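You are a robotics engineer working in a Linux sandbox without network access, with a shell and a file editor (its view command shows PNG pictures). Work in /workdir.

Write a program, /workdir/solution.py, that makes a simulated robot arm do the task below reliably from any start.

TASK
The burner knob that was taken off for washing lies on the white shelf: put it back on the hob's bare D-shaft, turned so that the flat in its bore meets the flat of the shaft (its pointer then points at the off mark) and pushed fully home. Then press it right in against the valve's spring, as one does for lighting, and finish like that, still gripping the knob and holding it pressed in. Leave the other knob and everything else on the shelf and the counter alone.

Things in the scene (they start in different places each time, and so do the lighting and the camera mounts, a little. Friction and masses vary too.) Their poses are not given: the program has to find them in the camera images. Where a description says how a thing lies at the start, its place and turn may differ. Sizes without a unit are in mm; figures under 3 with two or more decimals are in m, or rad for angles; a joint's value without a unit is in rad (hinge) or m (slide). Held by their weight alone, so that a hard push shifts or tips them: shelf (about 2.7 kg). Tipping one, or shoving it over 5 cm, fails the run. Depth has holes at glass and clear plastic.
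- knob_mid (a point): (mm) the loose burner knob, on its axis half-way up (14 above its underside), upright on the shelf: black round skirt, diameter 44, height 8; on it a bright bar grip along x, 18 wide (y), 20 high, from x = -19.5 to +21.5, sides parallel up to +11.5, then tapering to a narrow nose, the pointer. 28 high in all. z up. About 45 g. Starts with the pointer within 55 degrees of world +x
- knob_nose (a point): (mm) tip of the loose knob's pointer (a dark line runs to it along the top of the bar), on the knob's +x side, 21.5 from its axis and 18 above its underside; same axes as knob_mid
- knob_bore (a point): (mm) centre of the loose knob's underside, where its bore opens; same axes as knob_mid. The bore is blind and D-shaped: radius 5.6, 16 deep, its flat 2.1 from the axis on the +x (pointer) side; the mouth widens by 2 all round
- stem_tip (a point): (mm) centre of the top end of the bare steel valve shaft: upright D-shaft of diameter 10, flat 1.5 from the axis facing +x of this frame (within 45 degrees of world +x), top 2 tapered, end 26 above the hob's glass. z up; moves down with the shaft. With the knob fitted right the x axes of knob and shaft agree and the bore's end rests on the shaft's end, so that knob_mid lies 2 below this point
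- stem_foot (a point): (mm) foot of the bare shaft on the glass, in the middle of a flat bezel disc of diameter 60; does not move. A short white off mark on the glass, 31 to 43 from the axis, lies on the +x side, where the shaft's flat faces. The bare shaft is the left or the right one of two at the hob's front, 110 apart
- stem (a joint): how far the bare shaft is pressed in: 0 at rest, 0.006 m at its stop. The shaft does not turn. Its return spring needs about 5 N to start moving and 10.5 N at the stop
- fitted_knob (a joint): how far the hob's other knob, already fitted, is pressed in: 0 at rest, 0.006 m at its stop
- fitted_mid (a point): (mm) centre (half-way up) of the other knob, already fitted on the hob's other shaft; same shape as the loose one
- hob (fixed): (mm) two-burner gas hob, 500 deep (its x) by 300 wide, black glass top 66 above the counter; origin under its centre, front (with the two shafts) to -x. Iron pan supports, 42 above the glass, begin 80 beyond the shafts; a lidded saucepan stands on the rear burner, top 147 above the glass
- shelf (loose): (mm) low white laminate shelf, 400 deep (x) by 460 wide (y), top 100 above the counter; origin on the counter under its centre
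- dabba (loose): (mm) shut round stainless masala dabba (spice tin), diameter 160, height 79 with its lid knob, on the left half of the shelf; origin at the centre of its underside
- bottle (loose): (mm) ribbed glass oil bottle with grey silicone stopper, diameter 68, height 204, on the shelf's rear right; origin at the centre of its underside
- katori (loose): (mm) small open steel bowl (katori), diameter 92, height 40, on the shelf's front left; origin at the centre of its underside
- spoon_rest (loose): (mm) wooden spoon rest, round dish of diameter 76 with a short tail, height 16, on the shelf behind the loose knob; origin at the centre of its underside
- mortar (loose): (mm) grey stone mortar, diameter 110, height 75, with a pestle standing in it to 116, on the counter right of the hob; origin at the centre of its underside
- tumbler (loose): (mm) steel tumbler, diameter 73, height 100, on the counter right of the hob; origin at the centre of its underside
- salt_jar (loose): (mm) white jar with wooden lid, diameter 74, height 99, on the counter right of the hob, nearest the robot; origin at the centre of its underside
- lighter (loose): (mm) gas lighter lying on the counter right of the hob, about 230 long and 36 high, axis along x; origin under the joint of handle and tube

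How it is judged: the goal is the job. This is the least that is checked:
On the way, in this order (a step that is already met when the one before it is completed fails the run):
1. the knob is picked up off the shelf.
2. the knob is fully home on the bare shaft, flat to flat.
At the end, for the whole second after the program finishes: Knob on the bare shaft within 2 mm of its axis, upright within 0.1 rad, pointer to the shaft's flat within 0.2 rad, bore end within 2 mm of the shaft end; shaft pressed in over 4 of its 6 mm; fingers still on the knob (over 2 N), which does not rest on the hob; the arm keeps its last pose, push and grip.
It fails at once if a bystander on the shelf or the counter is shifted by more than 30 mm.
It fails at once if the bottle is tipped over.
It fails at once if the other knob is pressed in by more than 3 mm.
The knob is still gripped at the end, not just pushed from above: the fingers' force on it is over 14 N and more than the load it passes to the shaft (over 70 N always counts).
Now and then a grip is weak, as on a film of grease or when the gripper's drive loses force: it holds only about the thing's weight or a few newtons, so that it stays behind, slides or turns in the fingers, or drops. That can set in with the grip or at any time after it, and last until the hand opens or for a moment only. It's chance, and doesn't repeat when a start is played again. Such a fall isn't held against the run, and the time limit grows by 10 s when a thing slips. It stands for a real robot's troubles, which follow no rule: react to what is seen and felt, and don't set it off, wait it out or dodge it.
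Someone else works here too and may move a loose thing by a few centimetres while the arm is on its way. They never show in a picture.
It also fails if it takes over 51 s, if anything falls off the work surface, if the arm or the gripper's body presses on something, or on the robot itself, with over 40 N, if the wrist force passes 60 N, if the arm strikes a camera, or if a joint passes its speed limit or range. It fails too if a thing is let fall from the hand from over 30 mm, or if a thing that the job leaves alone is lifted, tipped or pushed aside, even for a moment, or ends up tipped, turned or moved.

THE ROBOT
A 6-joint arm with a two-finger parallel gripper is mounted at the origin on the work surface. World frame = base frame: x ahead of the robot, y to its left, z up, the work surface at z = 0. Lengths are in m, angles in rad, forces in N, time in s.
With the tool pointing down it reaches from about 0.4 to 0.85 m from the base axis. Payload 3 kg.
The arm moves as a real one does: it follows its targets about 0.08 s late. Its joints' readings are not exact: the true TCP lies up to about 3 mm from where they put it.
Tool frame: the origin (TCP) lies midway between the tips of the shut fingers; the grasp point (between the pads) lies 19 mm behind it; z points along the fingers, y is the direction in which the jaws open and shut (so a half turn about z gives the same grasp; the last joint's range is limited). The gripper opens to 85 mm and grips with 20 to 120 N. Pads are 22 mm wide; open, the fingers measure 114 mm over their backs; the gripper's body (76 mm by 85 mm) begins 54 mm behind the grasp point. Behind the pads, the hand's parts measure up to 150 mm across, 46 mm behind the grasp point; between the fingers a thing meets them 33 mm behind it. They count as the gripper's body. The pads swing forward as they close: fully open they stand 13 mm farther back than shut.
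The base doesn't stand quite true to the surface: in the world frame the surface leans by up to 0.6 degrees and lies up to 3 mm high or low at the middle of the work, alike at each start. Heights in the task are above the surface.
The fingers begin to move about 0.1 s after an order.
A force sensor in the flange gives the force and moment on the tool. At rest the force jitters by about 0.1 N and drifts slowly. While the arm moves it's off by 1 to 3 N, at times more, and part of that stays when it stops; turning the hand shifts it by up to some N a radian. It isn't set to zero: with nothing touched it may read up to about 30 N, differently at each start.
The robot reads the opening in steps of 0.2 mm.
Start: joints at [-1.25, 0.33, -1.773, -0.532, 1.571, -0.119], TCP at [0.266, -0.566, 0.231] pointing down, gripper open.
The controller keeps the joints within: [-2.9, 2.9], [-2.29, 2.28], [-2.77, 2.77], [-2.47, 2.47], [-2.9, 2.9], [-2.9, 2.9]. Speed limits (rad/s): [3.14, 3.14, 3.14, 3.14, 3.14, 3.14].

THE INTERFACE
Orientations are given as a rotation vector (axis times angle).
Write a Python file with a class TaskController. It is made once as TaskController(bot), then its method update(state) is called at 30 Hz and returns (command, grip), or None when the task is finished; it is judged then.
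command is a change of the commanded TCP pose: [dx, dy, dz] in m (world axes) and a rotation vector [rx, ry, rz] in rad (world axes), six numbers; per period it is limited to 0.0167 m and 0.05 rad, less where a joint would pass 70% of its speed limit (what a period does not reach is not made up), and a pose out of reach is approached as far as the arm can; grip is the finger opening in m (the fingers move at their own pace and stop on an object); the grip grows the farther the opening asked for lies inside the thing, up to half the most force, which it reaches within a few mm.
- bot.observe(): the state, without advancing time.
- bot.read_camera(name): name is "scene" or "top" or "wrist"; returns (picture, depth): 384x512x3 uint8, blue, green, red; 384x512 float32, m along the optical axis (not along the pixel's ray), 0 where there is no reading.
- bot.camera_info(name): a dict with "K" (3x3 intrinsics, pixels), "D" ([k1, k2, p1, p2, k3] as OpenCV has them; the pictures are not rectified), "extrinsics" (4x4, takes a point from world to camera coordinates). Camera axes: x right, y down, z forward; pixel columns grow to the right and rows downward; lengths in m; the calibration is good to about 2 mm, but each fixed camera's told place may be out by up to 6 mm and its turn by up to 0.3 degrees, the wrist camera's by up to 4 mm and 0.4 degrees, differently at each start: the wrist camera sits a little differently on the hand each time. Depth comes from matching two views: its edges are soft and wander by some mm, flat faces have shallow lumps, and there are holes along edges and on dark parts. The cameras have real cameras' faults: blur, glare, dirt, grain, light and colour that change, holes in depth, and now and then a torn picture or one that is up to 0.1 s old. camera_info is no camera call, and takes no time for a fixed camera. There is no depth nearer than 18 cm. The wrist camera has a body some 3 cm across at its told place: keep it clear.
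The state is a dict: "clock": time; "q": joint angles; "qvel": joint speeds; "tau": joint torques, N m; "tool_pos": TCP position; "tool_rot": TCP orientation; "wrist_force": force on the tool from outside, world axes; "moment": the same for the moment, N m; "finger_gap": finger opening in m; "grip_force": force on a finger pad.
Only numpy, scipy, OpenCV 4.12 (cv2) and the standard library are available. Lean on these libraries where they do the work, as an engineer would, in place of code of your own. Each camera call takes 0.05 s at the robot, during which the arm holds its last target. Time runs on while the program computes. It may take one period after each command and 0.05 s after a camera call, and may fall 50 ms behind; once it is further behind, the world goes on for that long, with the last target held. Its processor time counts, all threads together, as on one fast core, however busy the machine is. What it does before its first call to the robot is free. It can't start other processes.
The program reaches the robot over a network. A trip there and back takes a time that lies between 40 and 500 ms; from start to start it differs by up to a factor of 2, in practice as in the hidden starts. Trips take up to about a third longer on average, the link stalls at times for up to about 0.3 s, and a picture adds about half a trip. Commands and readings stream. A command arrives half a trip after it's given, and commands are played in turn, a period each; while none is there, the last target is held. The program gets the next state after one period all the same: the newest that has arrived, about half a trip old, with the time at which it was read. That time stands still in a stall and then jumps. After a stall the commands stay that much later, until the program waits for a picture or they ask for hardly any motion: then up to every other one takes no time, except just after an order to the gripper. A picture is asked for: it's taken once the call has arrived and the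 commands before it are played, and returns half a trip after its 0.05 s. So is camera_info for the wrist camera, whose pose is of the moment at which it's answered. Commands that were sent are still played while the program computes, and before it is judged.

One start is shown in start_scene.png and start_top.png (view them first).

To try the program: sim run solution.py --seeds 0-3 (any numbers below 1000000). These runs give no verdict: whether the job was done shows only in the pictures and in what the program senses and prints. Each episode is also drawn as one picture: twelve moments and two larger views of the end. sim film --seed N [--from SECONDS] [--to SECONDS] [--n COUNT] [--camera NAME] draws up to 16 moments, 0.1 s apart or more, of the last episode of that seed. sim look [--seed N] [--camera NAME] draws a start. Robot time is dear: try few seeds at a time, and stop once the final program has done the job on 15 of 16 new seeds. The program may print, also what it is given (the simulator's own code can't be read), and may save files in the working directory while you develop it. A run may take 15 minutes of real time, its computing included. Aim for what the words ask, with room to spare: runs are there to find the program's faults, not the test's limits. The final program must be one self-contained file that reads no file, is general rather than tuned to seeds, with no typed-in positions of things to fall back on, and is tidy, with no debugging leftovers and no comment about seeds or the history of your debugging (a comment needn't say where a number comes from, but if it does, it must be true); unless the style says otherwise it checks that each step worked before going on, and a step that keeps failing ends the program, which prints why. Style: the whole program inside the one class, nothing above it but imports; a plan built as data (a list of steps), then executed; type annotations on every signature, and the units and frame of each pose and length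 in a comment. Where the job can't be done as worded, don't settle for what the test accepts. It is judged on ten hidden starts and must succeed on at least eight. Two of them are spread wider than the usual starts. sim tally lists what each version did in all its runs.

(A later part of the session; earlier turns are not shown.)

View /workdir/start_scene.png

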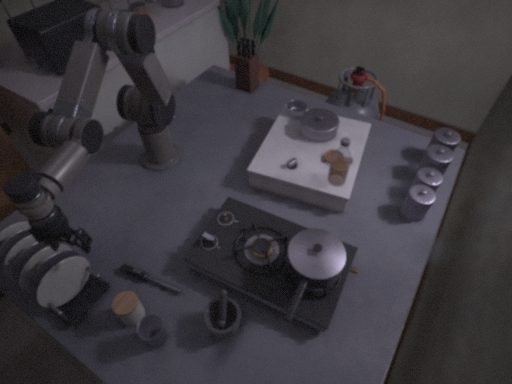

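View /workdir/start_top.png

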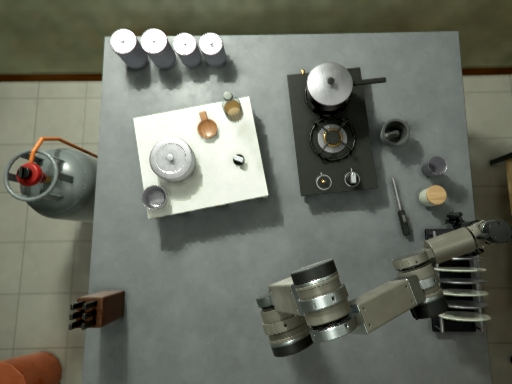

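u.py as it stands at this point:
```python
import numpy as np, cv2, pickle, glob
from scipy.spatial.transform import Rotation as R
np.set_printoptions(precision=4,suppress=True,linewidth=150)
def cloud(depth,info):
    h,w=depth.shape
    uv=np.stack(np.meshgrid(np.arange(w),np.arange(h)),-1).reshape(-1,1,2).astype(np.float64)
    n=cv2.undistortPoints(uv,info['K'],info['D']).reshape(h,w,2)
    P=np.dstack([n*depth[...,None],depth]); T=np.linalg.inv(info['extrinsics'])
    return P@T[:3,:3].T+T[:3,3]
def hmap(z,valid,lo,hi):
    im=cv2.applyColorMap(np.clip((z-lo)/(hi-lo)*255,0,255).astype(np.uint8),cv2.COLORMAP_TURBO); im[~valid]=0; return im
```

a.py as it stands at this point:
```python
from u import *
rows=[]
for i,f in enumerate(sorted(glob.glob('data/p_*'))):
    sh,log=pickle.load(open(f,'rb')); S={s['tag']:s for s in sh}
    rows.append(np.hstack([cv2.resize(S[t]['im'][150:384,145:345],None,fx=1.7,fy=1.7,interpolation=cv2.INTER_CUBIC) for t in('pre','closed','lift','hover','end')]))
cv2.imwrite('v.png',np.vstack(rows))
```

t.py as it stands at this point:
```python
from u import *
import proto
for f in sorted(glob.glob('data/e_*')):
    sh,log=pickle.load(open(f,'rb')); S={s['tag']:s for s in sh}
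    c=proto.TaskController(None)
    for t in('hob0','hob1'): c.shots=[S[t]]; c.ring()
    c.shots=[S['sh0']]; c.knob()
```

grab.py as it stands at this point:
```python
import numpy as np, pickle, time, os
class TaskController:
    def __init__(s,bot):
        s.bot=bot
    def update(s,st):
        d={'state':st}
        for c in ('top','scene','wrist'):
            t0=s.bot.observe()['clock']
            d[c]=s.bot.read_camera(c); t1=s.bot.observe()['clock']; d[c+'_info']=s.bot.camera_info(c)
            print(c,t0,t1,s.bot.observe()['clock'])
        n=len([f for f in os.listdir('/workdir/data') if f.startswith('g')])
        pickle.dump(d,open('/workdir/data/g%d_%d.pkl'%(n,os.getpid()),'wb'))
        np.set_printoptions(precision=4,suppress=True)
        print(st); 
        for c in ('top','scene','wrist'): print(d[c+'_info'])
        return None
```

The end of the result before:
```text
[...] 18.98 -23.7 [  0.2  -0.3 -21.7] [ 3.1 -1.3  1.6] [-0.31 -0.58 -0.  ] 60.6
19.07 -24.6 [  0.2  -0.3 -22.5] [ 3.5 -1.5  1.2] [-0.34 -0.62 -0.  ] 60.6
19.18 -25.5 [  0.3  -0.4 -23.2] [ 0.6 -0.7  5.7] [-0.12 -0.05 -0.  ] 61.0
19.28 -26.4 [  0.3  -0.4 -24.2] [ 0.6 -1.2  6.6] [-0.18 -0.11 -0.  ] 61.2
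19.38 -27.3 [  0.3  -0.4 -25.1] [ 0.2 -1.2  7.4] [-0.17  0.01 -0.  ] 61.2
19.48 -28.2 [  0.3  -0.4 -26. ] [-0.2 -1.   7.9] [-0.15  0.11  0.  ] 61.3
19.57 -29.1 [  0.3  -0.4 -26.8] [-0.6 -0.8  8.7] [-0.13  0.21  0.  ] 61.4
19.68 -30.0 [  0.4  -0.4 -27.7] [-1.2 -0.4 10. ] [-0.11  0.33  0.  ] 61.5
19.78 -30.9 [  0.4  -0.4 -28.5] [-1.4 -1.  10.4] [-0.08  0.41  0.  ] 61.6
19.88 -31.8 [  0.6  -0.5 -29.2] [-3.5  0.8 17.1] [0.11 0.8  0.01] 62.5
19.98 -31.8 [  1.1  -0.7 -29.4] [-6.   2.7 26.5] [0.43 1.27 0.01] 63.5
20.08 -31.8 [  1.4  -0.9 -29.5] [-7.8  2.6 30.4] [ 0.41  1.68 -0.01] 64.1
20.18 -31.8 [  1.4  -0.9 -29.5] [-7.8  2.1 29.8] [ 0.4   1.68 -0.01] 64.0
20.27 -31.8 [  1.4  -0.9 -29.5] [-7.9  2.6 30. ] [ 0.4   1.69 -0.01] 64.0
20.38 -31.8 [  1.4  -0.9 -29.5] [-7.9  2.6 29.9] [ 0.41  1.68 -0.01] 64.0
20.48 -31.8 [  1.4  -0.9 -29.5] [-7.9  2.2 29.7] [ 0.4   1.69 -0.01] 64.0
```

```bash
cd /workdir; sed -i 's/^        print(st); //; /for c in .*print(d/d; /print(c,t0/d' grab.py; sim run grab.py --seeds 6-21 | grep -c ran; cat > a.py <<'E'
from u import *
tiles=[]
for f in sorted(glob.glob('data/g*')):
    d=pickle.load(open(f,'rb'))
    im,dp=d['top'];P=cloud(dp,d['top_info'])
    tiles.append(np.hstack([x[50:260,90:390] for x in(im,hmap(P[...,2],dp>0,-.01,.3))]))
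cv2.imwrite('v.png',np.vstack([np.hstack(tiles[i:i+3]) for i in range(0,18,3)]))
E
python3 a.py
```

View /workdir/v.png

```text
16
```

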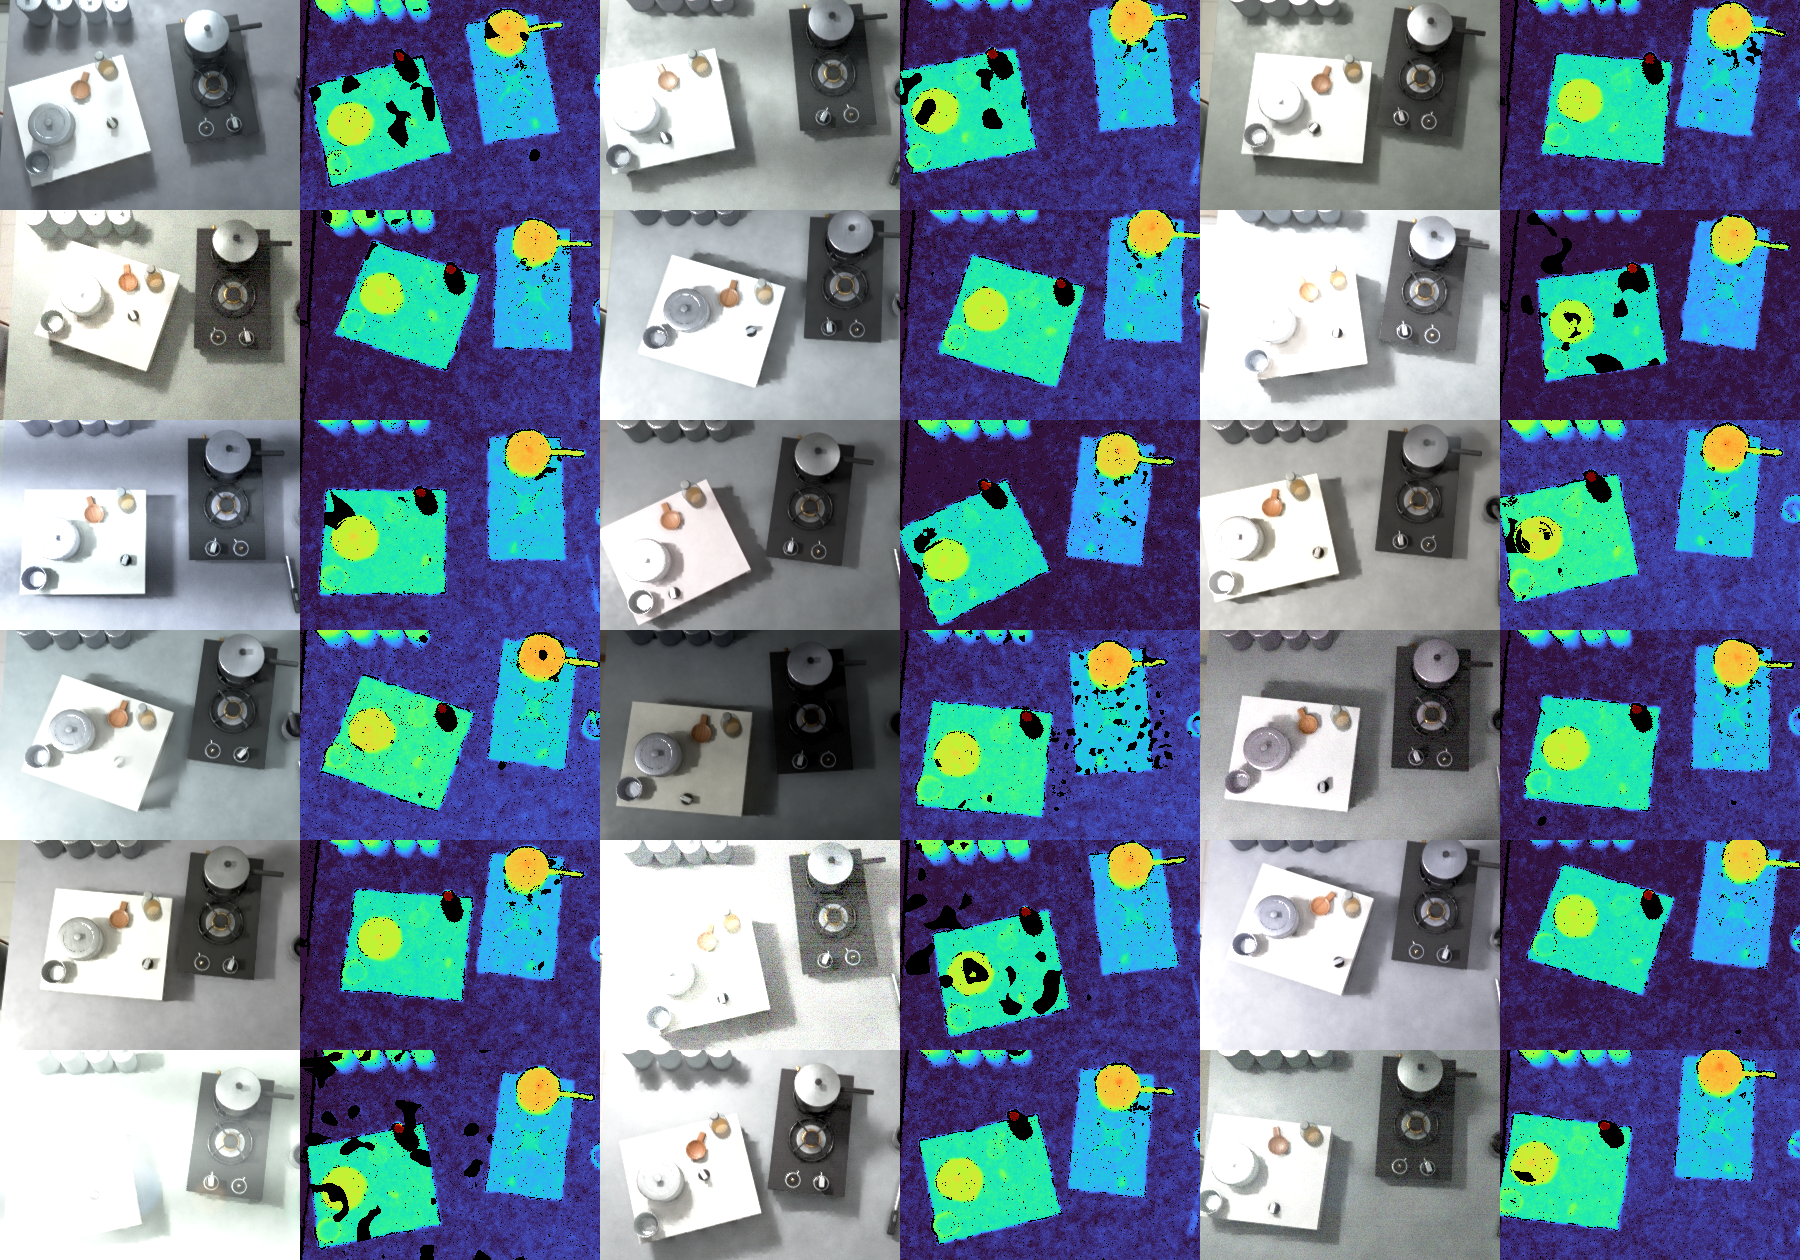

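```bash
cd /workdir; cat > solution.py <<'E'
from collections import Counter
from collections.abc import Callable, Generator, Iterable
from typing import Any, NamedTuple

import cv2
import numpy as np
from scipy import ndimage, optimize
from scipy.spatial.transform import Rotation


class TaskController:
    """Puts the loose burner knob back on the bare valve shaft and holds it pressed in.

    Units are m, rad, N and s. Positions and yaws are in the world frame unless a comment names
    another frame. A "pose" is a 4x4 matrix that takes points from a thing's frame to the world.
    Knob frame: origin at the centre of its underside, x along the pointer, z up.
    Shaft frame: origin at its foot on the glass, x towards the flat and the off mark, z up.

    The knob and the shaft are both measured with the wrist camera, at last in one picture, so
    that the errors of the camera mount and of the arm cancel. The force sensor does the rest.
    """

    # A running step yields one command per period: [dx, dy, dz] m, [rx, ry, rz] rad, world axes.
    Motion = Generator[np.ndarray, None, Any]

    class Step(NamedTuple):
        name: str
        action: Callable[[], Generator]
        then: str | None  # the step that follows on success; None ends the job
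        on_fault: dict[str, str]  # kind of fault -> the step to go on with; else this one again

    class Fault(Exception):
        """A step's check failed; the arguments are the kind of fault and the reason in words."""

    class View(NamedTuple):
        grey: np.ndarray  # picture, 0..255
        points: np.ndarray  # m, world; one per pixel, NaN where there is no depth
        lens: dict  # K and D
        camera: np.ndarray  # camera pose; m, world
        tool: np.ndarray  # TCP pose when the picture was taken; m, world

    PERIOD = 1 / 30  # s
    MAX_FAULTS = 4  # of any one step

    # Heights in m above the counter; sizes in m.
    SHELF_TOP, SHELF_SIZE = 0.100, (0.400, 0.460)
    GLASS_TOP, HOB_SIZE = 0.066, (0.500, 0.300)
    BOTTLE_RADIUS = 0.034

    # Knob; m, knob frame.
    KNOB_TOP, SKIRT_TOP, BORE_DEPTH = 0.028, 0.008, 0.016
    BAR_SIZE = (0.041, 0.018)
    LINE_X, LINE_WIDTH = (0.007, 0.0205), 0.0016  # the dark pointer line on top of the bar

    # Shaft; m, shaft frame.
    SHAFT_TOP, SHAFT_TRAVEL = 0.026, 0.006
    RING_RADIUS, RING_WIDTH, RING_TOP = 0.0276, 0.004, 0.0023  # the bezel's bright rim
    MARK_RADII = (0.033, 0.042)

    # Heights of the knob's underside; m, shaft frame.
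    HOVER = SHAFT_TOP + 0.007
    HOME = SHAFT_TOP - BORE_DEPTH
    PRESSED = HOME - SHAFT_TRAVEL

    # Hand and arm.
    GRASP_HEIGHT = SKIRT_TOP + 0.0045  # m, TCP in the knob frame
    CARRY_HEIGHT = SHELF_TOP + 0.028  # m, world z of the knob's underside
    OPEN_GAP = 0.038  # m
    CAMERA_RADIUS = 0.015  # m
    FIRM_GRIP = 35.0  # N on a pad
    PRESS_FORCE = 18.0  # N, well over the 10.5 N of the spring at its stop
    STIFFNESS = 17e3  # N/m, of the arm along world z
    SLIP = 0.0015  # m, apparent shift of the knob in the fingers that counts as a slip

    def __init__(self, bot: Any) -> None:
        self.bot = bot
        self.state = bot.observe()
        tool = self._tool_pose(self.state)
        self.lenses = {name: bot.camera_info(name) for name in ("top", "wrist")}
        self.rays = {name: self._pixel_rays(lens) for name, lens in self.lenses.items()}
        # Wrist camera pose; m, tool frame.
        self.mount = np.linalg.inv(self.lenses["wrist"]["extrinsics"] @ tool)

        # What is commanded: TCP position (m, world), yaw of the tool's x axis (rad, world),
        # lean of the hand back about its jaw axis (rad) and finger opening (m).
        self.pos = tool[:3, 3].copy()
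        self.yaw = self._yaw_of(tool)
        self.lean = 0.0
        self.grip = self.state["finger_gap"]

        # What has been found; poses and positions in m, world.
        self.hob = self.shelf = self.shaft = self.knob = None
        self.bottle = None  # xy of its axis
        self.search_at = None  # xy around which the loose knob is looked for
        self.hold = None  # pose of the gripped knob; m, tool frame
        self.force_zero = np.zeros(3)  # N, world axes: the sensor's reading with nothing touched

        knob_faults = {"lost": "find knob", "slipped": "set down"}
        self.plan = [
            self.Step("survey", self._survey, "find shaft", {}),
            self.Step("find shaft", self._find_shaft, "find knob", {}),
            self.Step("find knob", self._find_knob, "approach", {}),
            self.Step("approach", self._approach, "grasp", {"lost": "find knob"}),
            self.Step("grasp", self._grasp, "lift", {"lost": "approach"}),
            self.Step("lift", self._lift, "carry", {"lost": "approach", "slipped": "set down"}),
            self.Step("carry", self._carry, "align", knob_faults),
            self.Step("align", self._align, "push home", knob_faults),
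            self.Step("push home", self._push_home, "press", {"jammed": "align"}),
            self.Step("press", self._press, None, {"jammed": "align", "slipped": "regrip"}),
            # Only reached after a fault.
            self.Step("set down", self._set_down, "approach", {}),
            self.Step("regrip", self._regrip, "press", {}),
        ]
        self.faults = Counter()
        self.commands = self._execute()

    def update(self, state: dict) -> tuple[np.ndarray, float] | None:
        self.state = state
        command = next(self.commands, None)
        return None if command is None else (command, self.grip)

    def _execute(self) -> Motion:
        """Runs the plan, following each step's successor or its way out of a fault."""
        steps = {step.name: step for step in self.plan}
        name = self.plan[0].name
        while name is not None:
            step = steps[name]
            try:
                yield from step.action()
                name = step.then
            except self.Fault as fault:
                kind, reason = fault.args
                self.faults[name] += 1
                if self.faults[name] >= self.MAX_FAULTS:
                    print(f"Giving up: '{name}' failed {self.MAX_FAULTS} times; {reason}.")
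                    return
                name = step.on_fault.get(kind, name)
                print(f"{self.state['clock']:.1f} s: '{step.name}': {reason}; next '{name}'.")
        print(f"Done: the knob is home and held pressed in with {self._load()[2]:.0f} N.")

    # ------------------------------------------------------------------ steps

    def _survey(self) -> Motion:
        """Finds the hob, the shelf and the bottle from above."""
        yield from self._wait(self.PERIOD)
        points = self._look("top").points.reshape(-1, 3)
        points = points[(points[:, 0] > 0.1) & (np.hypot(points[:, 0], points[:, 1]) < 1.3)]
        points[:, 2] -= self._level(points, 0.0, 0.025)
        self.hob = self._find_slab(points, self.GLASS_TOP, self.HOB_SIZE)
        self.shelf = self._find_slab(points, self.SHELF_TOP, self.SHELF_SIZE)
        self.bottle = self._find_bottle(points)
        # The knob lies on the part of the shelf that is free: towards the front right.
        self.search_at = self._apply(self.shelf, [-0.07, -0.06, 0.0])[:2]  # m, shelf frame

    def _find_shaft(self) -> Motion:
        """Looks at the hob's front and finds the bezel that has no knob on it."""
        attempt = self.faults["find shaft"]
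        if attempt == 0:
            yield from self._move(self.pos + [0.0, 0.0, 0.05], settle=False)  # m, clear of things
        front = [-self.HOB_SIZE[0] / 2 + 0.035, 0.02 * attempt * (-1) ** attempt, 0.12]  # m, hob
        yield from self._move(self._apply(self.hob, front), self._yaw_of(self.hob))
        self.shaft = self._locate_shaft(self._look())

    def _find_knob(self) -> Motion:
        """Looks down from above all things until the loose knob shows."""
        self.grip = 2 * self.OPEN_GAP
        yield from self._rise(self.CARRY_HEIGHT + 0.04)
        for shift in ([0.0, 0.0], [-0.05, 0.07], [0.07, -0.05]):  # m, world xy
            yield from self._travel(np.append(self.search_at + shift, 0.33), 0.0)  # m, world z
            knob = self._locate_knob(self._look())
            if knob is not None:
                self.knob = knob
                return
        raise self.Fault("unseen", "no upright loose knob in sight")

    def _approach(self) -> Motion:
        """Measures the knob from close by and stops with the fingertips just above its bar."""
        self.grip = self.OPEN_GAP
        yield from self._rise(self.knob[2, 3] + 0.075)  # m above the knob's underside
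        for shift in (0.0, 0.0, -0.03, 0.03):  # m, along the knob's x
            yield from self._reach_knob([shift, 0.0, 0.075], speed=0.3)  # m, knob frame
            view = self._look()
            knob = self._locate_knob(view)
            if knob is None:
                continue
            moved, self.knob = np.linalg.inv(self.knob) @ knob, knob
            if np.linalg.norm(moved[:2, 3]) < 0.02 and abs(self._yaw_of(moved)) < 0.5:
                break
        else:
            self.search_at = self.knob[:2, 3]
            raise self.Fault("lost", "the knob is not where it was seen")
        self._check_room(view)
        yield from self._reach_knob([0.0, 0.0, self.KNOB_TOP + 0.009], speed=0.12)
        knob, score = self._fit_pointer(self._look(), self.knob, 0.005, np.arange(-8, 9, 2))
        if score < 0.55:
            raise self.Fault("moved", "the knob is not under the fingers")
        self.knob = knob

    def _grasp(self) -> Motion:
        """Lowers the fingers beside the bar, shuts them and measures the knob in the hand."""
        self.force_zero = self.state["wrist_force"]
        target = self._apply(self.knob, [0.0, 0.0, self.GRASP_HEIGHT])
        target[2] += 0.011 * np.sin(self.lean)  # m, keeps the pads' low corner off the skirt
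        yield from self._move([*target[:2], self.knob[2, 3] + self.KNOB_TOP + 0.005], settle=False)
        if (yield from self._lower(target[2], 0.02, 6.0)):
            yield from self._back_off(0.002)
        yield from self._settle()
        if self.pos[2] > target[2] + 0.006:
            raise self.Fault("lost", "the fingers came down on something")
        yield from self._close()
        view = self._look()
        expected = self._pose(self.knob[:3, 3], self._yaw_of(view.tool))
        knob, score = self._fit_pointer(view, expected, 0.007)
        if score < 0.5 or not self._firm():
            yield from self._open()
            raise self.Fault("lost", "no firm grip on the bar")
        self.knob = knob
        self.hold = np.linalg.inv(view.tool) @ knob

    def _lift(self) -> Motion:
        """Raises the knob straight up and checks that it came along."""
        yield from self._move(self.pos + [0.0, 0.0, 0.02], speed=0.1)  # m
        self._check_hold(self._look())

    def _carry(self) -> Motion:
        """Takes the knob, low over the shelf, to just above the shaft."""
        height = self.CARRY_HEIGHT + self.GRASP_HEIGHT
        above, yaw = self._hand_for(self.HOVER)
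        yield from self._move([*self.pos[:2], height], settle=False, carrying=True)
        yield from self._travel([*above[:2], height], yaw, settle=False, carrying=True)

    def _align(self) -> Motion:
        """Brings the bore over the shaft's end, flat to flat, seeing both in one picture."""
        yield from self._rise(self._hand_for(self.HOVER)[0][2], speed=0.05)
        for _ in range(4):
            yield from self._move(*self._hand_for(self.HOVER), speed=0.1, carrying=True)
            view = self._look()
            self._check_hold(view)
            self.shaft = self._fit_bezel(view, self.shaft, np.radians(70))
            miss = np.linalg.inv(self.shaft) @ view.tool @ self.hold  # m, shaft frame
            if np.linalg.norm(miss[:2, 3]) < 0.001 and abs(self._yaw_of(miss)) < 0.04:
                break
        if np.linalg.norm(miss[:2, 3]) > 0.0025:
            raise self.Fault("adrift", "the knob does not come to rest over the shaft")
        self.force_zero = self.state["wrist_force"]
        self.pos_offset = self.pos - view.tool[:3, 3]
        target, yaw = self._hand_for(self.HOVER - 0.003)
        yield from self._move(target + self.pos_offset, yaw, settle=False)

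    def _push_home(self) -> Motion:
        """Slides the knob down the shaft, giving way to side forces, until the spring yields."""
        depth = self._hand_for(self.HOME - 0.003)[0][2]
        if (yield from self._lower(depth, 0.009, 13.0, yielding=True)):
            yield from self._settle()
            if self._knob_height() > self.HOME:
                raise self.Fault("jammed", "the knob stopped short of home")

    def _press(self) -> Motion:
        """Presses the shaft to its stop, sets the force, and checks the end state."""
        lowest = self._hand_for(self.PRESSED - 0.010)[0][2]
        yield from self._lower(lowest, 0.002, 13.0, yielding=True)
        for _ in range(5):
            yield from self._settle()
            yield from self._wait(0.2)
            lack = self.PRESS_FORCE - self._load()[2]
            if abs(lack) < 3.0:
                break
            yield from self._move(self.pos - [0.0, 0.0, lack / self.STIFFNESS], settle=False)

        view = self._look()
        seated = self._fit_bezel(view, self.shaft, np.radians(70))
        seated[2, 3] += self.PRESSED
        knob, score = self._fit_pointer(view, seated, 0.01)
        if score < 0.5 or np.linalg.norm(knob[:3, 3] - seated[:3, 3]) > 0.0025:
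            raise self.Fault("jammed", "the knob is not seen fully home and pressed in")
        yield from self._wait(0.1)
        if not self._firm() or self._slip(view) > self.SLIP:
            raise self.Fault("slipped", "the grip gave way on the shaft")
        if self._load()[2] < 13.0:
            raise self.Fault("light", "the push does not hold the shaft at its stop")

    def _set_down(self) -> Motion:
        """Stands a badly held knob on what is below it, or on the glass beside the shaft."""
        if np.linalg.norm(self.pos[:2] - self.shaft[:2, 3]) < 0.03:
            side = np.sign(self._apply(np.linalg.inv(self.hob), self.shaft[:3, 3])[1])
            spot = self.shaft[:3, 3] + side * 0.062 * self.hob[:3, 1]  # m, off the bezel
            self.knob = self._pose(spot, self.yaw)
            yield from self._move(self.pos + [0.0, 0.0, 0.012], settle=False)
            yield from self._move([*spot[:2], self.pos[2]], speed=0.15)
        yield from self._move([*self.pos[:2], self.knob[2, 3] + self.KNOB_TOP + 0.003], speed=0.1)
        self.force_zero = self.state["wrist_force"]
        yield from self._lower(self.knob[2, 3] + self.GRASP_HEIGHT, 0.01, 4.0)
        yield from self._open()

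    def _regrip(self) -> Motion:
        """Lets the shaft come up, lets go of the knob on it and takes a fresh grip."""
        self.knob = self.shaft @ self._pose([0.0, 0.0, self.HOME], 0.0)
        grasp = self._apply(self.knob, [0.0, 0.0, self.GRASP_HEIGHT])
        yield from self._move([*self.pos[:2], self.pos[2] + self.SHAFT_TRAVEL], speed=0.03)
        yield from self._open()
        yield from self._move([*self.pos[:2], grasp[2]], speed=0.03)
        self.force_zero = self.state["wrist_force"]
        yield from self._close()
        view = self._look()
        knob, score = self._fit_pointer(view, self.knob, 0.007)
        if score < 0.5 or not self._firm():
            raise self.Fault("weak", "no firm grip on the fitted knob")
        self.hold = np.linalg.inv(view.tool) @ knob
        yield from self._push_home()

    # ------------------------------------------------------------------ checks

    def _load(self) -> np.ndarray:
        """Contact force on the tool; N, world axes."""
        return self.state["wrist_force"] - self.force_zero

    def _holding(self) -> bool:
        """Whether the fingers stand at about the bar's width."""
        return abs(self.state["finger_gap"] - self.BAR_SIZE[1]) < 0.004

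    def _firm(self) -> bool:
        return self._holding() and self.state["grip_force"] > self.FIRM_GRIP

    def _slip(self, view: View) -> float:
        """How far (m) the knob seems to have shifted in the fingers since it was gripped."""
        expected = view.tool @ self.hold
        knob, score = self._fit_pointer(view, expected, 0.006)
        return float(np.linalg.norm(knob[:3, 3] - expected[:3, 3])) if score > 0.45 else np.inf

    def _check_present(self) -> None:
        if not self._holding():
            self.search_at = self.state["tool_pos"][:2].copy()
            raise self.Fault("lost", "the knob has left the fingers")

    def _check_hold(self, view: View) -> None:
        self._check_present()
        if not self._firm() or self._slip(view) > self.SLIP:
            raise self.Fault("slipped", "the knob is loose in the fingers")

    def _check_room(self, view: View) -> None:
        """Checks that nothing stands where the fingers and the hand's body are to go."""
        x, y, z = self._apply(np.linalg.inv(self.knob), view.points.reshape(-1, 3)).T  # m, knob
        z = z - self.GRASP_HEIGHT
        fingers = (abs(x) < 0.012) & (abs(y) > 0.016) & (abs(y) < 0.033) & (z > 0.012)
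        body = (abs(x) < 0.038) & (abs(y) < 0.05) & (z > 0.07)
        if np.count_nonzero(fingers | body) > 150:
            raise self.Fault("blocked", "there is no room for the hand around the knob")

    def _knob_height(self) -> float:
        """Height of the gripped knob's underside, by the arm's readings; m, shaft frame."""
        return (self._tool_pose(self.state) @ self.hold)[2, 3] - self.shaft[2, 3]

    # ------------------------------------------------------------------ motion

    def _command(self, pos: np.ndarray, yaw: float, lean: float) -> np.ndarray:
        """The command that takes the commanded TCP to pos (m, world), yaw and lean (rad)."""
        turn = self._attitude(yaw, lean) * self._attitude(self.yaw, self.lean).inv()
        command = np.concatenate([pos - self.pos, turn.as_rotvec()])
        self.pos, self.yaw, self.lean = pos, yaw, lean
        return command

    def _wait(self, seconds: float) -> Motion:
        for _ in range(round(seconds / self.PERIOD)):
            yield np.zeros(6)

    def _settle(self) -> Motion:
        """Waits until the arm reports that it has come to rest at the commanded pose."""
        still = 0
        for _ in range(round(1.5 / self.PERIOD)):
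            clock = self.state["clock"]
            yield np.zeros(6)
            near = np.linalg.norm(self.state["tool_pos"] - self.pos) < 0.004  # m
            if not near or np.abs(self.state["qvel"]).max() > 0.015:  # rad/s
                still = 0
            elif self.state["clock"] > clock:
                still += 1
            if still == 3:
                return

    def _move(self, pos: Iterable[float], yaw: float | None = None, lean: float | None = None,
              speed: float = 0.3, settle: bool = True, carrying: bool = False,
              bend: np.ndarray | float = 0.0) -> Motion:
        """Moves the TCP smoothly to pos (m, world), yaw and lean (rad), at up to speed (m/s).

        bend (m, world) is how far the middle of the path lies off the straight line.
        """
        start = np.array([*self.pos, self.yaw, self.lean])
        goal = np.array([*pos, self.yaw if yaw is None else yaw,
                         self.lean if lean is None else lean])
        length = np.linalg.norm((goal - start)[:3]) + np.linalg.norm(bend)
        angle = np.linalg.norm((goal - start)[3:])
        seconds = max(1.5 * length / speed, 1.5 * angle / 1.2, np.sqrt(6 * length / 1.0), 0.2)
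        for time in np.linspace(0, 1, int(np.ceil(seconds / self.PERIOD)) + 1)[1:]:
            if carrying:
                self._check_present()
            share = time * time * (3 - 2 * time)
            now = start + share * (goal - start)
            yield self._command(now[:3] + 4 * share * (1 - share) * bend, now[3], now[4])
        if settle:
            yield from self._settle()

    def _travel(self, pos: Iterable[float], yaw: float, **options: Any) -> Motion:
        """Like _move, but bends the path so that the hand and its camera pass the bottle by."""
        start, goal = self.pos[:2], np.asarray(pos)[:2]
        keep_out = min(self.mount[0, 3] + self.CAMERA_RADIUS + self.BOTTLE_RADIUS + 0.04,
                       *np.linalg.norm([start - self.bottle, goal - self.bottle], axis=1))
        away = (start + goal) / 2 - self.bottle
        away /= np.linalg.norm(away)
        share = np.linspace(0.1, 0.9, 17)[:, None]
        for amount in np.arange(0.0, 0.11, 0.01):  # m
            path = start + share * (goal - start) + 4 * share * (1 - share) * amount * away
            if np.linalg.norm(path - self.bottle, axis=1).min() > keep_out - 0.005:
                break
        yield from self._move(pos, yaw, bend=np.append(amount * away, 0.0), **options)

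    def _rise(self, height: float, speed: float = 0.2) -> Motion:
        """Goes straight up to height (m, world z) if the TCP is below it."""
        if self.pos[2] < height - 0.002:
            yield from self._move([*self.pos[:2], height], speed=speed, settle=False)

    def _lower(self, height: float, speed: float, force: float, yielding: bool = False) -> Motion:
        """Descends to height (m, world z) at speed (m/s); True if force (N) stopped it first.

        The command is kept close to the last reading, which bounds the force when readings
        come late. If yielding, the hand also drifts with any side force.
        """
        lead = 0.002 + 0.2 * speed  # m
        for _ in range(round(8.0 / self.PERIOD)):
            load = self._load()
            if load[2] > force:
                return True
            if self.pos[2] <= height:
                return False
            pos = self.pos.copy()
            floor = max(height, self.state["tool_pos"][2] - lead)
            pos[2] = min(pos[2], max(pos[2] - speed * self.PERIOD, floor))
            side = np.linalg.norm(load[:2])
            if yielding and side > 1.5:  # N
                drift = min(0.0004 * (side - 1.5), 0.003)  # m/s
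                pos[:2] += load[:2] / side * drift * self.PERIOD
            yield self._command(pos, self.yaw, self.lean)
        return True

    def _back_off(self, distance: float) -> Motion:
        """Rises to distance (m) above where the arm last reported the TCP."""
        yield from self._move([*self.pos[:2], self.state["tool_pos"][2] + distance], settle=False)

    def _close(self) -> Motion:
        self.grip = 0.0
        for _ in range(round(1.2 / self.PERIOD)):
            yield np.zeros(6)
            if self._firm():
                break
        yield from self._wait(0.1)

    def _open(self) -> Motion:
        self.grip = self.OPEN_GAP
        for _ in range(round(1.2 / self.PERIOD)):
            yield np.zeros(6)
            if self.state["finger_gap"] > self.OPEN_GAP - 0.003:
                break

    def _reach_knob(self, point: Iterable[float], speed: float) -> Motion:
        """Takes the TCP to point (m, knob frame), jaws across the bar, camera on the nose side."""
        pos = self._apply(self.knob, point)
        bearing = np.arctan2(pos[1], pos[0])
        twist = (self._yaw_of(self.knob) - bearing + np.pi) % (2 * np.pi) - np.pi
        yaw = bearing + np.clip(twist, -2.7, 2.7)  # rad, within the last joint's range
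        # Leaning the hand back draws the camera away from a bottle in front of the knob.
        for lean in np.arange(0.0, 0.31, 0.05):  # rad
            camera = pos + self._attitude(yaw, lean).apply(self.mount[:3, 3])
            room = np.linalg.norm(camera[:2] - self.bottle)
            if room > self.BOTTLE_RADIUS + self.CAMERA_RADIUS + 0.025:  # m
                break
        yield from self._move(pos, yaw, lean, speed)

    def _hand_for(self, height: float) -> tuple[np.ndarray, float]:
        """TCP position (m, world) and yaw that put the knob at height (m) on the shaft's axis."""
        yaw = self._yaw_of(self.shaft)
        knob = self._apply(self.shaft, [0.0, 0.0, height])
        return knob - self._attitude(yaw, self.lean).apply(self.hold[:3, 3]), yaw

    # ------------------------------------------------------------------ vision

    def _look(self, name: str = "wrist") -> View:
        """Takes a picture; the arm should be at rest."""
        picture, depth = self.bot.read_camera(name)
        self.state = self.bot.observe()
        return self._make_view(name, picture, depth, self._tool_pose(self.state))

    def _make_view(self, name: str, picture: np.ndarray, depth: np.ndarray,
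                   tool: np.ndarray) -> View:
        lens = self.lenses[name]
        camera = tool @ self.mount if name == "wrist" else np.linalg.inv(lens["extrinsics"])
        points = self.rays[name] * np.where(depth > 0, depth, np.nan)[..., None]
        grey = cv2.cvtColor(picture, cv2.COLOR_BGR2GRAY).astype(np.float32)
        return self.View(grey, self._apply(camera, points), lens, camera, tool)

    @staticmethod
    def _pixel_rays(lens: dict) -> np.ndarray:
        """For each pixel, the point that it sees at a depth of 1 m; camera frame."""
        pixels = np.dstack(np.meshgrid(np.arange(512.0), np.arange(384.0)))
        flat = cv2.undistortPoints(pixels.reshape(-1, 1, 2), lens["K"], lens["D"])
        return np.dstack([flat.reshape(pixels.shape), np.ones(pixels.shape[:2])])

    def _sample(self, view: View, pose: np.ndarray, x: np.ndarray, y: np.ndarray,
                z: float) -> np.ndarray:
        """Brightness at the 2-D array of points x, y, z (m, in the frame of pose)."""
        x, y = np.broadcast_arrays(x, y)
        points = np.dstack([x, y, np.full(x.shape, z)])
        points = self._apply(np.linalg.inv(view.camera) @ pose, points).reshape(-1, 3)
        pixels = cv2.projectPoints(points, np.zeros(3), np.zeros(3), view.lens["K"],
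                                   view.lens["D"])[0].reshape(*x.shape, 2).astype(np.float32)
        return cv2.remap(view.grey, pixels, None, cv2.INTER_LINEAR,
                         borderMode=cv2.BORDER_REPLICATE)

    @staticmethod
    def _level(points: np.ndarray, nominal: float, band: float = 0.012) -> float:
        """Height (m, world) of the flat face that lies within band of the nominal height."""
        heights = points[..., 2][abs(points[..., 2] - nominal) < band]
        return float(np.median(heights)) if heights.size > 300 else nominal

    def _find_slab(self, points: np.ndarray, top: float, size: tuple[float, float]) -> np.ndarray:
        """Pose of the middle of the rectangular face of that size (m) at height top (m)."""
        cell = 0.005  # m
        face = points[abs(points[:, 2] - top) < 0.012, :2]
        corner = face.min(axis=0) - 10 * cell
        index = ((face - corner) / cell).astype(int)
        grid = np.zeros(index.max(axis=0) + 10, np.uint8)
        grid[tuple(index.T)] = 1
        for operation, width in ((cv2.MORPH_CLOSE, 3), (cv2.MORPH_OPEN, 5)):
            grid = cv2.morphologyEx(grid, operation, np.ones((width, width), np.uint8))
        labels, count = ndimage.label(grid)
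        if count:
            cells = np.argwhere(labels == np.bincount(labels.flat)[1:].argmax() + 1)
            centre, yaw, extent = self._rectangle(corner + (cells + 0.5) * cell)
            if np.abs(extent - size).max() < 0.06:
                return self._pose([*centre, top], yaw)
        raise self.Fault("unseen", f"no face of {size[0]} by {size[1]} m at a height of {top} m")

    def _find_bottle(self, points: np.ndarray) -> np.ndarray:
        """World xy (m) of the bottle's stopper, the only tall thing on the shelf."""
        local = self._apply(np.linalg.inv(self.shelf), points)  # m, shelf frame
        inside = (abs(local[:, :2]) < np.array(self.SHELF_SIZE) / 2).all(axis=1)
        stopper = points[inside & (local[:, 2] > 0.15) & (local[:, 2] < 0.23)]
        if len(stopper) < 4:
            raise self.Fault("unseen", "the bottle is not in sight")
        return np.median(stopper[:, :2], axis=0)

    def _locate_shaft(self, view: View) -> np.ndarray:
        """Pose of the bare shaft: the best bright ring on the glass that has no knob inside."""
        glass = self._level(view.points, self.GLASS_TOP)
        plane = self._pose([*view.tool[:2, 3], glass], 0.0)
        axis = np.arange(-0.14, 0.14, 0.001)  # m, about the TCP
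        picture = self._sample(view, plane, axis[:, None], axis, self.RING_TOP)
        radius = np.hypot(*np.mgrid[-34:35, -34:35]) * 0.001  # m
        window = (abs(radius - self.RING_RADIUS) < 1.5 * self.RING_WIDTH).astype(np.float32)
        ring = (abs(radius - self.RING_RADIUS) < self.RING_WIDTH / 2).astype(np.float32)
        window /= window.sum()
        mean, power, rim = (cv2.filter2D(image, -1, kernel) for image, kernel in
                            ((picture, window), (picture ** 2, window), (picture, ring / ring.sum())))
        score = (rim - mean) / np.sqrt(2 * np.maximum(power - mean ** 2, 0) + 20)
        peaks = np.argwhere((score == ndimage.maximum_filter(score, 41)) & (score > 0.4))
        for peak in sorted(peaks, key=lambda index: -score[tuple(index)]):
            centre = plane[:2, 3] + axis[peak]
            inside = np.linalg.norm(view.points[..., :2] - centre, axis=-1) < 0.022  # m
            if inside.any() and np.mean(abs(view.points[inside, 2] - glass) < 0.007) > 0.6:
                return self._fit_bezel(view, self._pose([*centre, glass], 0.0), np.pi)
        raise self.Fault("unseen", "no bare shaft in sight")

    def _fit_bezel(self, view: View, guess: np.ndarray, arc: float) -> np.ndarray:
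        """Refines the shaft's pose from the rim within arc (rad) of its x, and the off mark."""
        radius = np.linalg.norm(view.points[..., :2] - guess[:2, 3], axis=-1)
        glass = self._level(view.points[(radius > 0.034) & (radius < 0.065)], guess[2, 3], 0.006)
        pose = self._pose([*guess[:2, 3], glass], self._yaw_of(guess))

        angles = np.linspace(-arc, arc, 60)[:, None]
        outward = np.hstack([np.cos(angles), np.sin(angles)])
        step = 0.0001  # m
        half = round(self.RING_WIDTH / 2 / step)
        for reach in (0.006, 0.002):  # m
            radii = self.RING_RADIUS + step * np.arange(-round(reach / step) - half,
                                                        round(reach / step) + half + 1)
            profile = self._sample(view, pose, outward[:, :1] * radii, outward[:, 1:] * radii,
                                   self.RING_TOP)
            slope = ndimage.gaussian_filter1d(profile, 5, axis=1, order=1)
            # The rim is a rise in brightness with a fall one rim's width farther out.
            rim = np.sqrt(np.maximum(slope[:, :-2 * half], 0) * np.maximum(-slope[:, 2 * half:], 0))
            off = radii[half + rim.argmax(axis=1)] - self.RING_RADIUS
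            fit = optimize.least_squares(lambda shift: 1000 * (outward @ shift - off),
                                         np.zeros(2), loss="cauchy", f_scale=0.4, x_scale=0.001)
            pose = pose @ self._pose([*fit.x, 0.0], 0.0)

        angles = np.arange(-1.0, 1.0, 0.004)[:, None] * min(arc, np.radians(110))
        radii = np.linspace(*self.MARK_RADII, 12)
        bright = np.median(self._sample(view, pose, np.cos(angles) * radii, np.sin(angles) * radii,
                                        0.0), axis=1)
        width = 0.04 / (angles[1, 0] - angles[0, 0])  # samples in about half the mark's width
        mark = -ndimage.gaussian_filter1d(bright, width, order=2) * width ** 2
        if np.median(abs(fit.fun)) > 0.5 or mark.max() < 5.0:  # mm; grey levels
            raise self.Fault("unseen", "the bezel and its off mark are not clearly seen")
        return pose @ self._pose(np.zeros(3), angles[mark.argmax(), 0])

    def _locate_knob(self, view: View) -> np.ndarray | None:
        """Pose of a knob that stands upright on the shelf, the glass or the counter, if any."""
        best, best_score = None, 0.45
        for support in (self.SHELF_TOP, self.GLASS_TOP, 0.0):
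            top = self._level(view.points, support) + self.KNOB_TOP
            mask = abs(view.points[..., 2] - top) < 0.005
            labels, _ = ndimage.label(cv2.dilate(mask.astype(np.uint8), np.ones((3, 3), np.uint8)))
            for label, box in enumerate(ndimage.find_objects(labels), 1):
                bar = view.points[box][mask[box] & (labels[box] == label)]
                if not 150 < len(bar) < 6000:
                    continue
                centre, yaw, extent = self._rectangle(bar[:, :2])
                if np.abs(np.sort(extent)[::-1] - self.BAR_SIZE).max() > 0.009:
                    continue
                yaw += np.pi / 2 * (extent[1] > extent[0])
                underside = np.median(bar[:, 2]) - self.KNOB_TOP
                for heading in (yaw, yaw + np.pi):
                    guess = self._pose([*centre, underside], heading)
                    knob, score = self._fit_pointer(view, guess, 0.005, np.arange(-12, 13, 3))
                    if score > best_score:
                        best, best_score = knob, score
        return best

    def _fit_pointer(self, view: View, guess: np.ndarray, reach: float,
                     degrees: Iterable[float] = (0.0,)) -> tuple[np.ndarray, float]:
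        """Refines the knob's pose in its own plane from the dark line on the bar.

        Tries shifts up to reach (m) and the turns given; also returns the match, at best 1.
        """
        step = 0.0002  # m
        margin = round(reach / step)
        x = step * np.arange(round(0.002 / step) - margin, round(0.024 / step) + margin + 1)
        y = step * np.arange(-20 - margin, 21 + margin)
        line = np.outer((x > self.LINE_X[0]) & (x < self.LINE_X[1]), abs(y) < self.LINE_WIDTH / 2)
        line = cv2.GaussianBlur(line.astype(np.float32), None, 2.0)[margin:-margin, margin:-margin]
        best, best_score = guess, -1.0
        for turn in np.radians(list(degrees)):
            pose = guess @ self._pose(np.zeros(3), turn)
            patch = np.log(self._sample(view, pose, x[:, None], y, self.KNOB_TOP) + 10)
            # What is darker than both its sides stays; shadows and edges drop out.
            groove = cv2.morphologyEx(patch, cv2.MORPH_BLACKHAT, np.ones((1, 19), np.uint8))
            match = cv2.matchTemplate(np.minimum(groove, 0.6), line, cv2.TM_CCOEFF_NORMED)
            _, score, _, (column, row) = cv2.minMaxLoc(match)
            if score > best_score:
                shift = [(row - margin) * step, (column - margin) * step, 0.0]
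                best, best_score = pose @ self._pose(shift, 0.0), score
        return best, best_score

    # ------------------------------------------------------------------ geometry

    @staticmethod
    def _rectangle(xy: np.ndarray) -> tuple[np.ndarray, float, np.ndarray]:
        """Smallest rectangle around xy (m): centre, yaw within 45 degrees of x, and its sides."""
        centre, sides, degrees = cv2.minAreaRect((xy * 1000).astype(np.float32))
        quarters = round(degrees / 90)
        sides = np.roll(sides, quarters) / 1000
        return np.array(centre) / 1000, np.radians(degrees - 90 * quarters), sides

    @staticmethod
    def _attitude(yaw: float, lean: float) -> Rotation:
        """Tool pointing down, its x axis at yaw (rad, world), the hand leant back by lean."""
        return Rotation.from_euler("ZYX", [yaw, -lean, np.pi])

    @staticmethod
    def _pose(position: Iterable[float], yaw: float) -> np.ndarray:
        """Upright pose at position (m) with its x axis at yaw (rad), both in the parent frame."""
        pose = np.eye(4)
        pose[:3, :3] = Rotation.from_rotvec([0.0, 0.0, yaw]).as_matrix()
        pose[:3, 3] = position
        return pose

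    @staticmethod
    def _tool_pose(state: dict) -> np.ndarray:
        pose = np.eye(4)
        pose[:3, :3] = Rotation.from_rotvec(state["tool_rot"]).as_matrix()
        pose[:3, 3] = state["tool_pos"]
        return pose

    @staticmethod
    def _yaw_of(pose: np.ndarray) -> float:
        return float(np.arctan2(pose[1, 0], pose[0, 0]))

    @staticmethod
    def _apply(pose: np.ndarray, points: Any) -> np.ndarray:
        """Takes points (m) from the frame of pose to its parent frame."""
        return np.asarray(points) @ pose[:3, :3].T + pose[:3, 3]
E
cat > t.py <<'E'
from u import *
import time, solution
T=solution.TaskController
g0=pickle.load(open(sorted(glob.glob('data/g*'))[0],'rb'))
class Bot:
    def __init__(s,d=g0): s.d=d
    def observe(s): return s.d['state']
    def camera_info(s,n): return s.d[n+'_info']
    def read_camera(s,n): return s.d[n]
def pp(p): return 'None' if p is None else '(%.1f %.1f %.1f | %.1f)'%(*p[:3,3]*1e3,np.degrees(T._yaw_of(p)))
c=T(Bot())
def V(s): return c._make_view('wrist',s['im'],s['dp'],T._tool_pose(s['st']))
if __name__=='__main__':
  for f in sorted(glob.glob('data/g*')):
    k=T(Bot(pickle.load(open(f,'rb')))); t=time.time(); list(k._survey()); print(pp(k.hob),pp(k.shelf),k.bottle,T._apply(np.linalg.inv(k.shelf),[*k.bottle,0])[:2],'%.3f'%(time.time()-t))
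  for f in sorted(glob.glob('data/e_*')):
    S={s['tag']:s for s in pickle.load(open(f,'rb'))[0]}
    t=time.time();print([pp(c._locate_shaft(V(S[t]))) for t in('hob0','hob1')],time.time()-t)
    t=time.time();print([pp(c._locate_knob(V(S[t]))) for t in('sh0','sh1','sh2','sh3','hob0','hob1')],time.time()-t)
  for f in sorted(glob.glob('data/p_*')):
    S={s['tag']:s for s in pickle.load(open(f,'rb'))[0]}
    sh=c._locate_shaft(V(S['hob'])); print('shaft',pp(sh),[pp(c._fit_bezel(V(S[t]),sh,np.radians(70))) for t in('hover','end')])
    k=c._locate_knob(V(S['sh1'])); print('knob',pp(k))
    for t in('pre','closed'):
        v=V(S[t]); k2,sc=c._fit_pointer(v,T._pose(k[:3,3],T._yaw_of(v.tool)),.007)
        # skirt arc and tail as independent check of x
        a=np.radians(np.linspace(-50,50,31))[:,None]; r=np.arange(.019,.025,.00005)
        pr=c._sample(v,k2,np.cos(a)*r,np.sin(a)*r,0.); e=r[np.gradient(cv2.GaussianBlur(pr,(21,1),4),axis=1).argmax(1)]
        xs=np.arange(-.023,-.016,.00005); tl=abs(np.gradient(cv2.GaussianBlur(c._sample(v,k2,xs[None],np.linspace(-.005,.005,11)[:,None],.028),(21,1),4).mean(0)))
        print(t,pp(k2),'%.2f'%sc,'skirt r %.2f tail %.2f'%(np.median(e)*1e3,xs[tl.argmax()]*1e3))
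    hold=np.linalg.inv(v.tool)@k2; print('hold',pp(hold))
    for t in('lift','hover','end'):
        v=V(S[t]); k3,sc=c._fit_pointer(v,v.tool@hold,.006); print('  ',t,pp(np.linalg.inv(v.tool@hold)@k3),'%.2f'%sc, pp(np.linalg.inv(c._fit_bezel(v,sh,np.radians(70)))@k3) if t!='lift' else '')
E
python3 t.py
```

```text
(713.8 -86.3 66.0 | 7.4) (543.7 430.6 100.0 | 16.3) [0.7204 0.3057] [ 0.1345 -0.1695] 0.074
(745.4 -170.5 66.0 | 6.4) (543.5 472.4 100.0 | 13.3) [0.6989 0.3287] [ 0.1182 -0.1756] 0.061
(733.0 -109.6 66.0 | -8.4) (567.8 335.2 100.0 | -3.7) [0.6934 0.1575] [ 0.1368 -0.1692] 0.055
(721.2 -171.6 66.0 | -2.9) (652.5 321.5 100.0 | -19.4) [0.7182 0.1333] [ 0.1244 -0.1557] 0.058
(737.8 -190.9 66.0 | -2.4) (558.9 314.7 100.0 | -15.4) [0.6412 0.121 ] [ 0.1307 -0.165 ] 0.063
(711.7 -122.4 66.0 | -8.1) (545.5 359.1 100.0 | 9.5) [0.6912 0.2131] [ 0.1197 -0.168 ] 0.064
(703.1 -168.3 66.0 | 0.0) (521.4 376.1 100.0 | 0.0) [0.6494 0.2169] [ 0.1281 -0.1592] 0.058
(723.4 -94.1 66.0 | -7.4) (511.4 439.8 100.0 | 26.6) [0.7021 0.3494] [ 0.1302 -0.1661] 0.062
(749.1 -133.0 66.0 | -7.6) (578.1 447.4 100.0 | 11.6) [0.7317 0.3159] [ 0.124  -0.1596] 0.067
(728.7 -184.0 66.0 | -8.5) (573.6 331.9 100.0 | -19.4) [0.6373 0.1463] [ 0.1217 -0.1539] 0.073
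(700.7 -98.8 66.0 | 4.3) (492.5 370.1 100.0 | -3.2) [0.6031 0.1983] [ 0.12   -0.1653] 0.060
(721.0 -178.5 66.0 | -2.5) (532.2 354.1 100.0 | -6.0) [0.6411 0.169 ] [ 0.1277 -0.1726] 0.048
(728.1 -106.2 66.0 | -5.6) (596.3 332.3 100.0 | -3.5) [0.7123 0.1596] [ 0.1263 -0.1653] 0.051
(755.5 -183.6 66.0 | 4.2) (513.9 340.2 100.0 | 11.3) [0.6798 0.2122] [ 0.1376 -0.1581] 0.042
(756.2 -190.1 66.0 | -6.3) (633.9 337.7 100.0 | -15.9) [0.7047 0.1391] [ 0.1226 -0.1715] 0.038
(677.5 -155.8 66.0 | -8.4) (477.3 462.3 100.0 | 10.6) [0.6383 0.3199] [ 0.1321 -0.1696] 0.040
(698.0 -91.4 66.0 | -5.2) (505.3 374.4 100.0 | 14.5) [0.6786 0.2519] [ 0.1372 -0.1619] 0.047
(759.1 -101.2 66.0 | -3.3) (543.8 482.6 100.0 | -8.1) [0.6561 0.2901] [ 0.1384 -0.1747] 0.051
['(536.3 -97.8 69.1 | 7.9)', '(535.1 -99.1 68.1 | 7.9)'] 0.2777698040008545
['(486.1 254.5 100.3 | -49.2)', '(485.2 253.0 99.6 | -47.7)', '(486.0 253.1 99.9 | -49.5)', '(486.1 253.2 101.2 | -47.7)', '(515.5 -206.3 69.6 | -40.3)', '(516.2 -210.1 68.2 | -42.9)'] 1.1183185577392578
['(510.3 -63.6 67.9 | 1.8)', '(509.0 -64.7 66.7 | 1.8)'] 0.2032167911529541
['(529.9 296.9 98.7 | 38.3)', '(530.8 296.9 98.1 | 38.2)', '(531.0 297.3 98.8 | 36.6)', '(531.7 297.2 100.1 | 38.3)', '(523.0 -175.0 67.9 | 12.1)', '(521.3 -176.3 67.1 | 9.8)'] 1.153050422668457
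['(483.6 -136.3 71.3 | -21.6)', '(482.3 -137.2 69.8 | -21.6)'] 0.27005696296691895
['(590.7 194.3 101.6 | -88.8)', '(590.5 194.4 100.5 | -90.2)', 'None', '(591.2 194.6 102.1 | -89.8)', '(483.9 -247.1 71.1 | 2.9)', '(482.0 -248.9 69.8 | 3.1)'] 1.1379683017730713
['(503.9 -99.7 66.3 | -37.4)', '(502.5 -100.2 65.4 | -37.8)'] 0.28366971015930176
['(406.3 293.8 97.5 | 17.2)', 'None', 'None', '(406.6 293.9 98.7 | 17.9)', '(487.0 -209.8 67.0 | -30.7)', '(484.7 -211.5 66.2 | -30.3)'] 1.1061646938323975
['(561.4 -70.0 63.5 | -29.0)', '(560.2 -71.4 62.5 | -29.5)'] 0.2960939407348633
['(599.4 183.0 94.9 | 32.7)', '(599.6 182.9 94.3 | 34.0)', '(600.4 182.1 95.0 | 33.4)', '(601.0 182.4 96.4 | 34.0)', '(545.6 -180.8 63.8 | -7.1)', '(543.5 -182.8 63.1 | -8.1)'] 1.532472848892212
['(541.1 -154.8 65.4 | -35.2)', '(539.6 -155.7 64.5 | -35.2)'] 0.2291088104248047
['(554.6 285.2 95.9 | 17.0)', '(554.4 283.1 95.5 | 19.0)', '(554.6 283.7 96.1 | 18.1)', '(554.9 284.0 97.1 | 18.0)', '(546.7 -42.7 65.1 | -22.6)', 'None'] 0.9448976516723633
shaft (504.1 -99.7 66.5 | -37.4) ['(503.4 -98.3 66.3 | -37.7)', '(503.8 -98.4 66.4 | -37.4)']
knob (405.8 292.8 97.6 | 18.2)
pre (406.0 292.8 97.6 | 18.3) 0.96 skirt r 22.10 tail -19.35
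closed (405.7 293.6 97.6 | 18.2) 0.96 skirt r 22.25 tail -19.20
hold (0.3 -0.1 13.8 | 0.0)
   lift (-0.0 0.0 0.0 | -0.0) 0.96 
   hover (0.2 -0.2 0.0 | -0.0) 0.95 (2.5 -1.3 33.5 | 0.2)
   end (0.4 -0.2 0.0 | -0.0) 0.97 (0.6 -0.3 13.8 | -0.1)
shaft (510.4 -63.9 67.7 | 1.8) ['(510.3 -63.5 66.9 | 1.5)', '(511.0 -63.7 67.7 | 1.5)']
knob (529.4 295.0 98.3 | 38.0)
pre (529.3 295.9 98.3 | 38.0) 0.92 skirt r 22.10 tail -18.20
closed (527.8 297.8 98.3 | 38.0) 0.92 skirt r 22.05 tail -19.45
hold (0.4 -3.4 13.5 | -0.0)
   lift (0.0 0.0 0.0 | 0.0) 0.92 
   hover (-0.2 0.0 -0.0 | -0.0) 0.97 (0.6 2.8 34.2 | 0.5)
   end (-0.2 0.0 0.0 | 0.0) 0.97 (-0.5 1.1 6.9 | 0.6)
shaft (536.3 -98.4 68.9 | 7.9) ['(535.9 -98.7 68.2 | 7.6)', '(536.4 -99.0 68.5 | 7.4)']
knob (486.5 253.1 99.7 | -50.2)
pre (486.2 253.7 99.7 | -50.2) 0.95 skirt r 21.60 tail -19.25
closed (485.4 253.5 99.7 | -50.2) 0.96 skirt r 22.10 tail -18.85
hold (-1.6 0.6 13.9 | 0.0)
   lift (-0.0 0.0 -0.0 | 0.0) 0.96 
   hover (-0.8 0.0 0.0 | -0.0) 0.86 (-1.8 -0.9 33.4 | 0.4)
   end (-0.8 0.0 0.0 | 0.0) 0.87 (-0.5 -0.8 2.8 | 0.7)
shaft (483.4 -136.5 70.5 | -21.6) ['(483.3 -137.0 69.7 | -21.8)', '(483.5 -137.2 69.9 | -21.8)']
knob (590.1 191.3 100.9 | -87.9)
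pre (590.5 192.2 100.9 | -90.9) 0.94 skirt r 22.00 tail -18.60
closed (591.1 192.0 100.9 | -90.9) 0.94 skirt r 22.05 tail -18.50
hold (-1.0 -0.4 13.9 | 0.0)
   lift (0.0 -0.0 0.0 | 0.0) 0.95 
   hover (-0.6 -0.0 0.0 | 0.0) 0.95 (-1.3 0.2 33.8 | 0.3)
   end (-0.4 -0.0 0.0 | 0.0) 0.97 (0.0 0.5 3.3 | 0.3)
```

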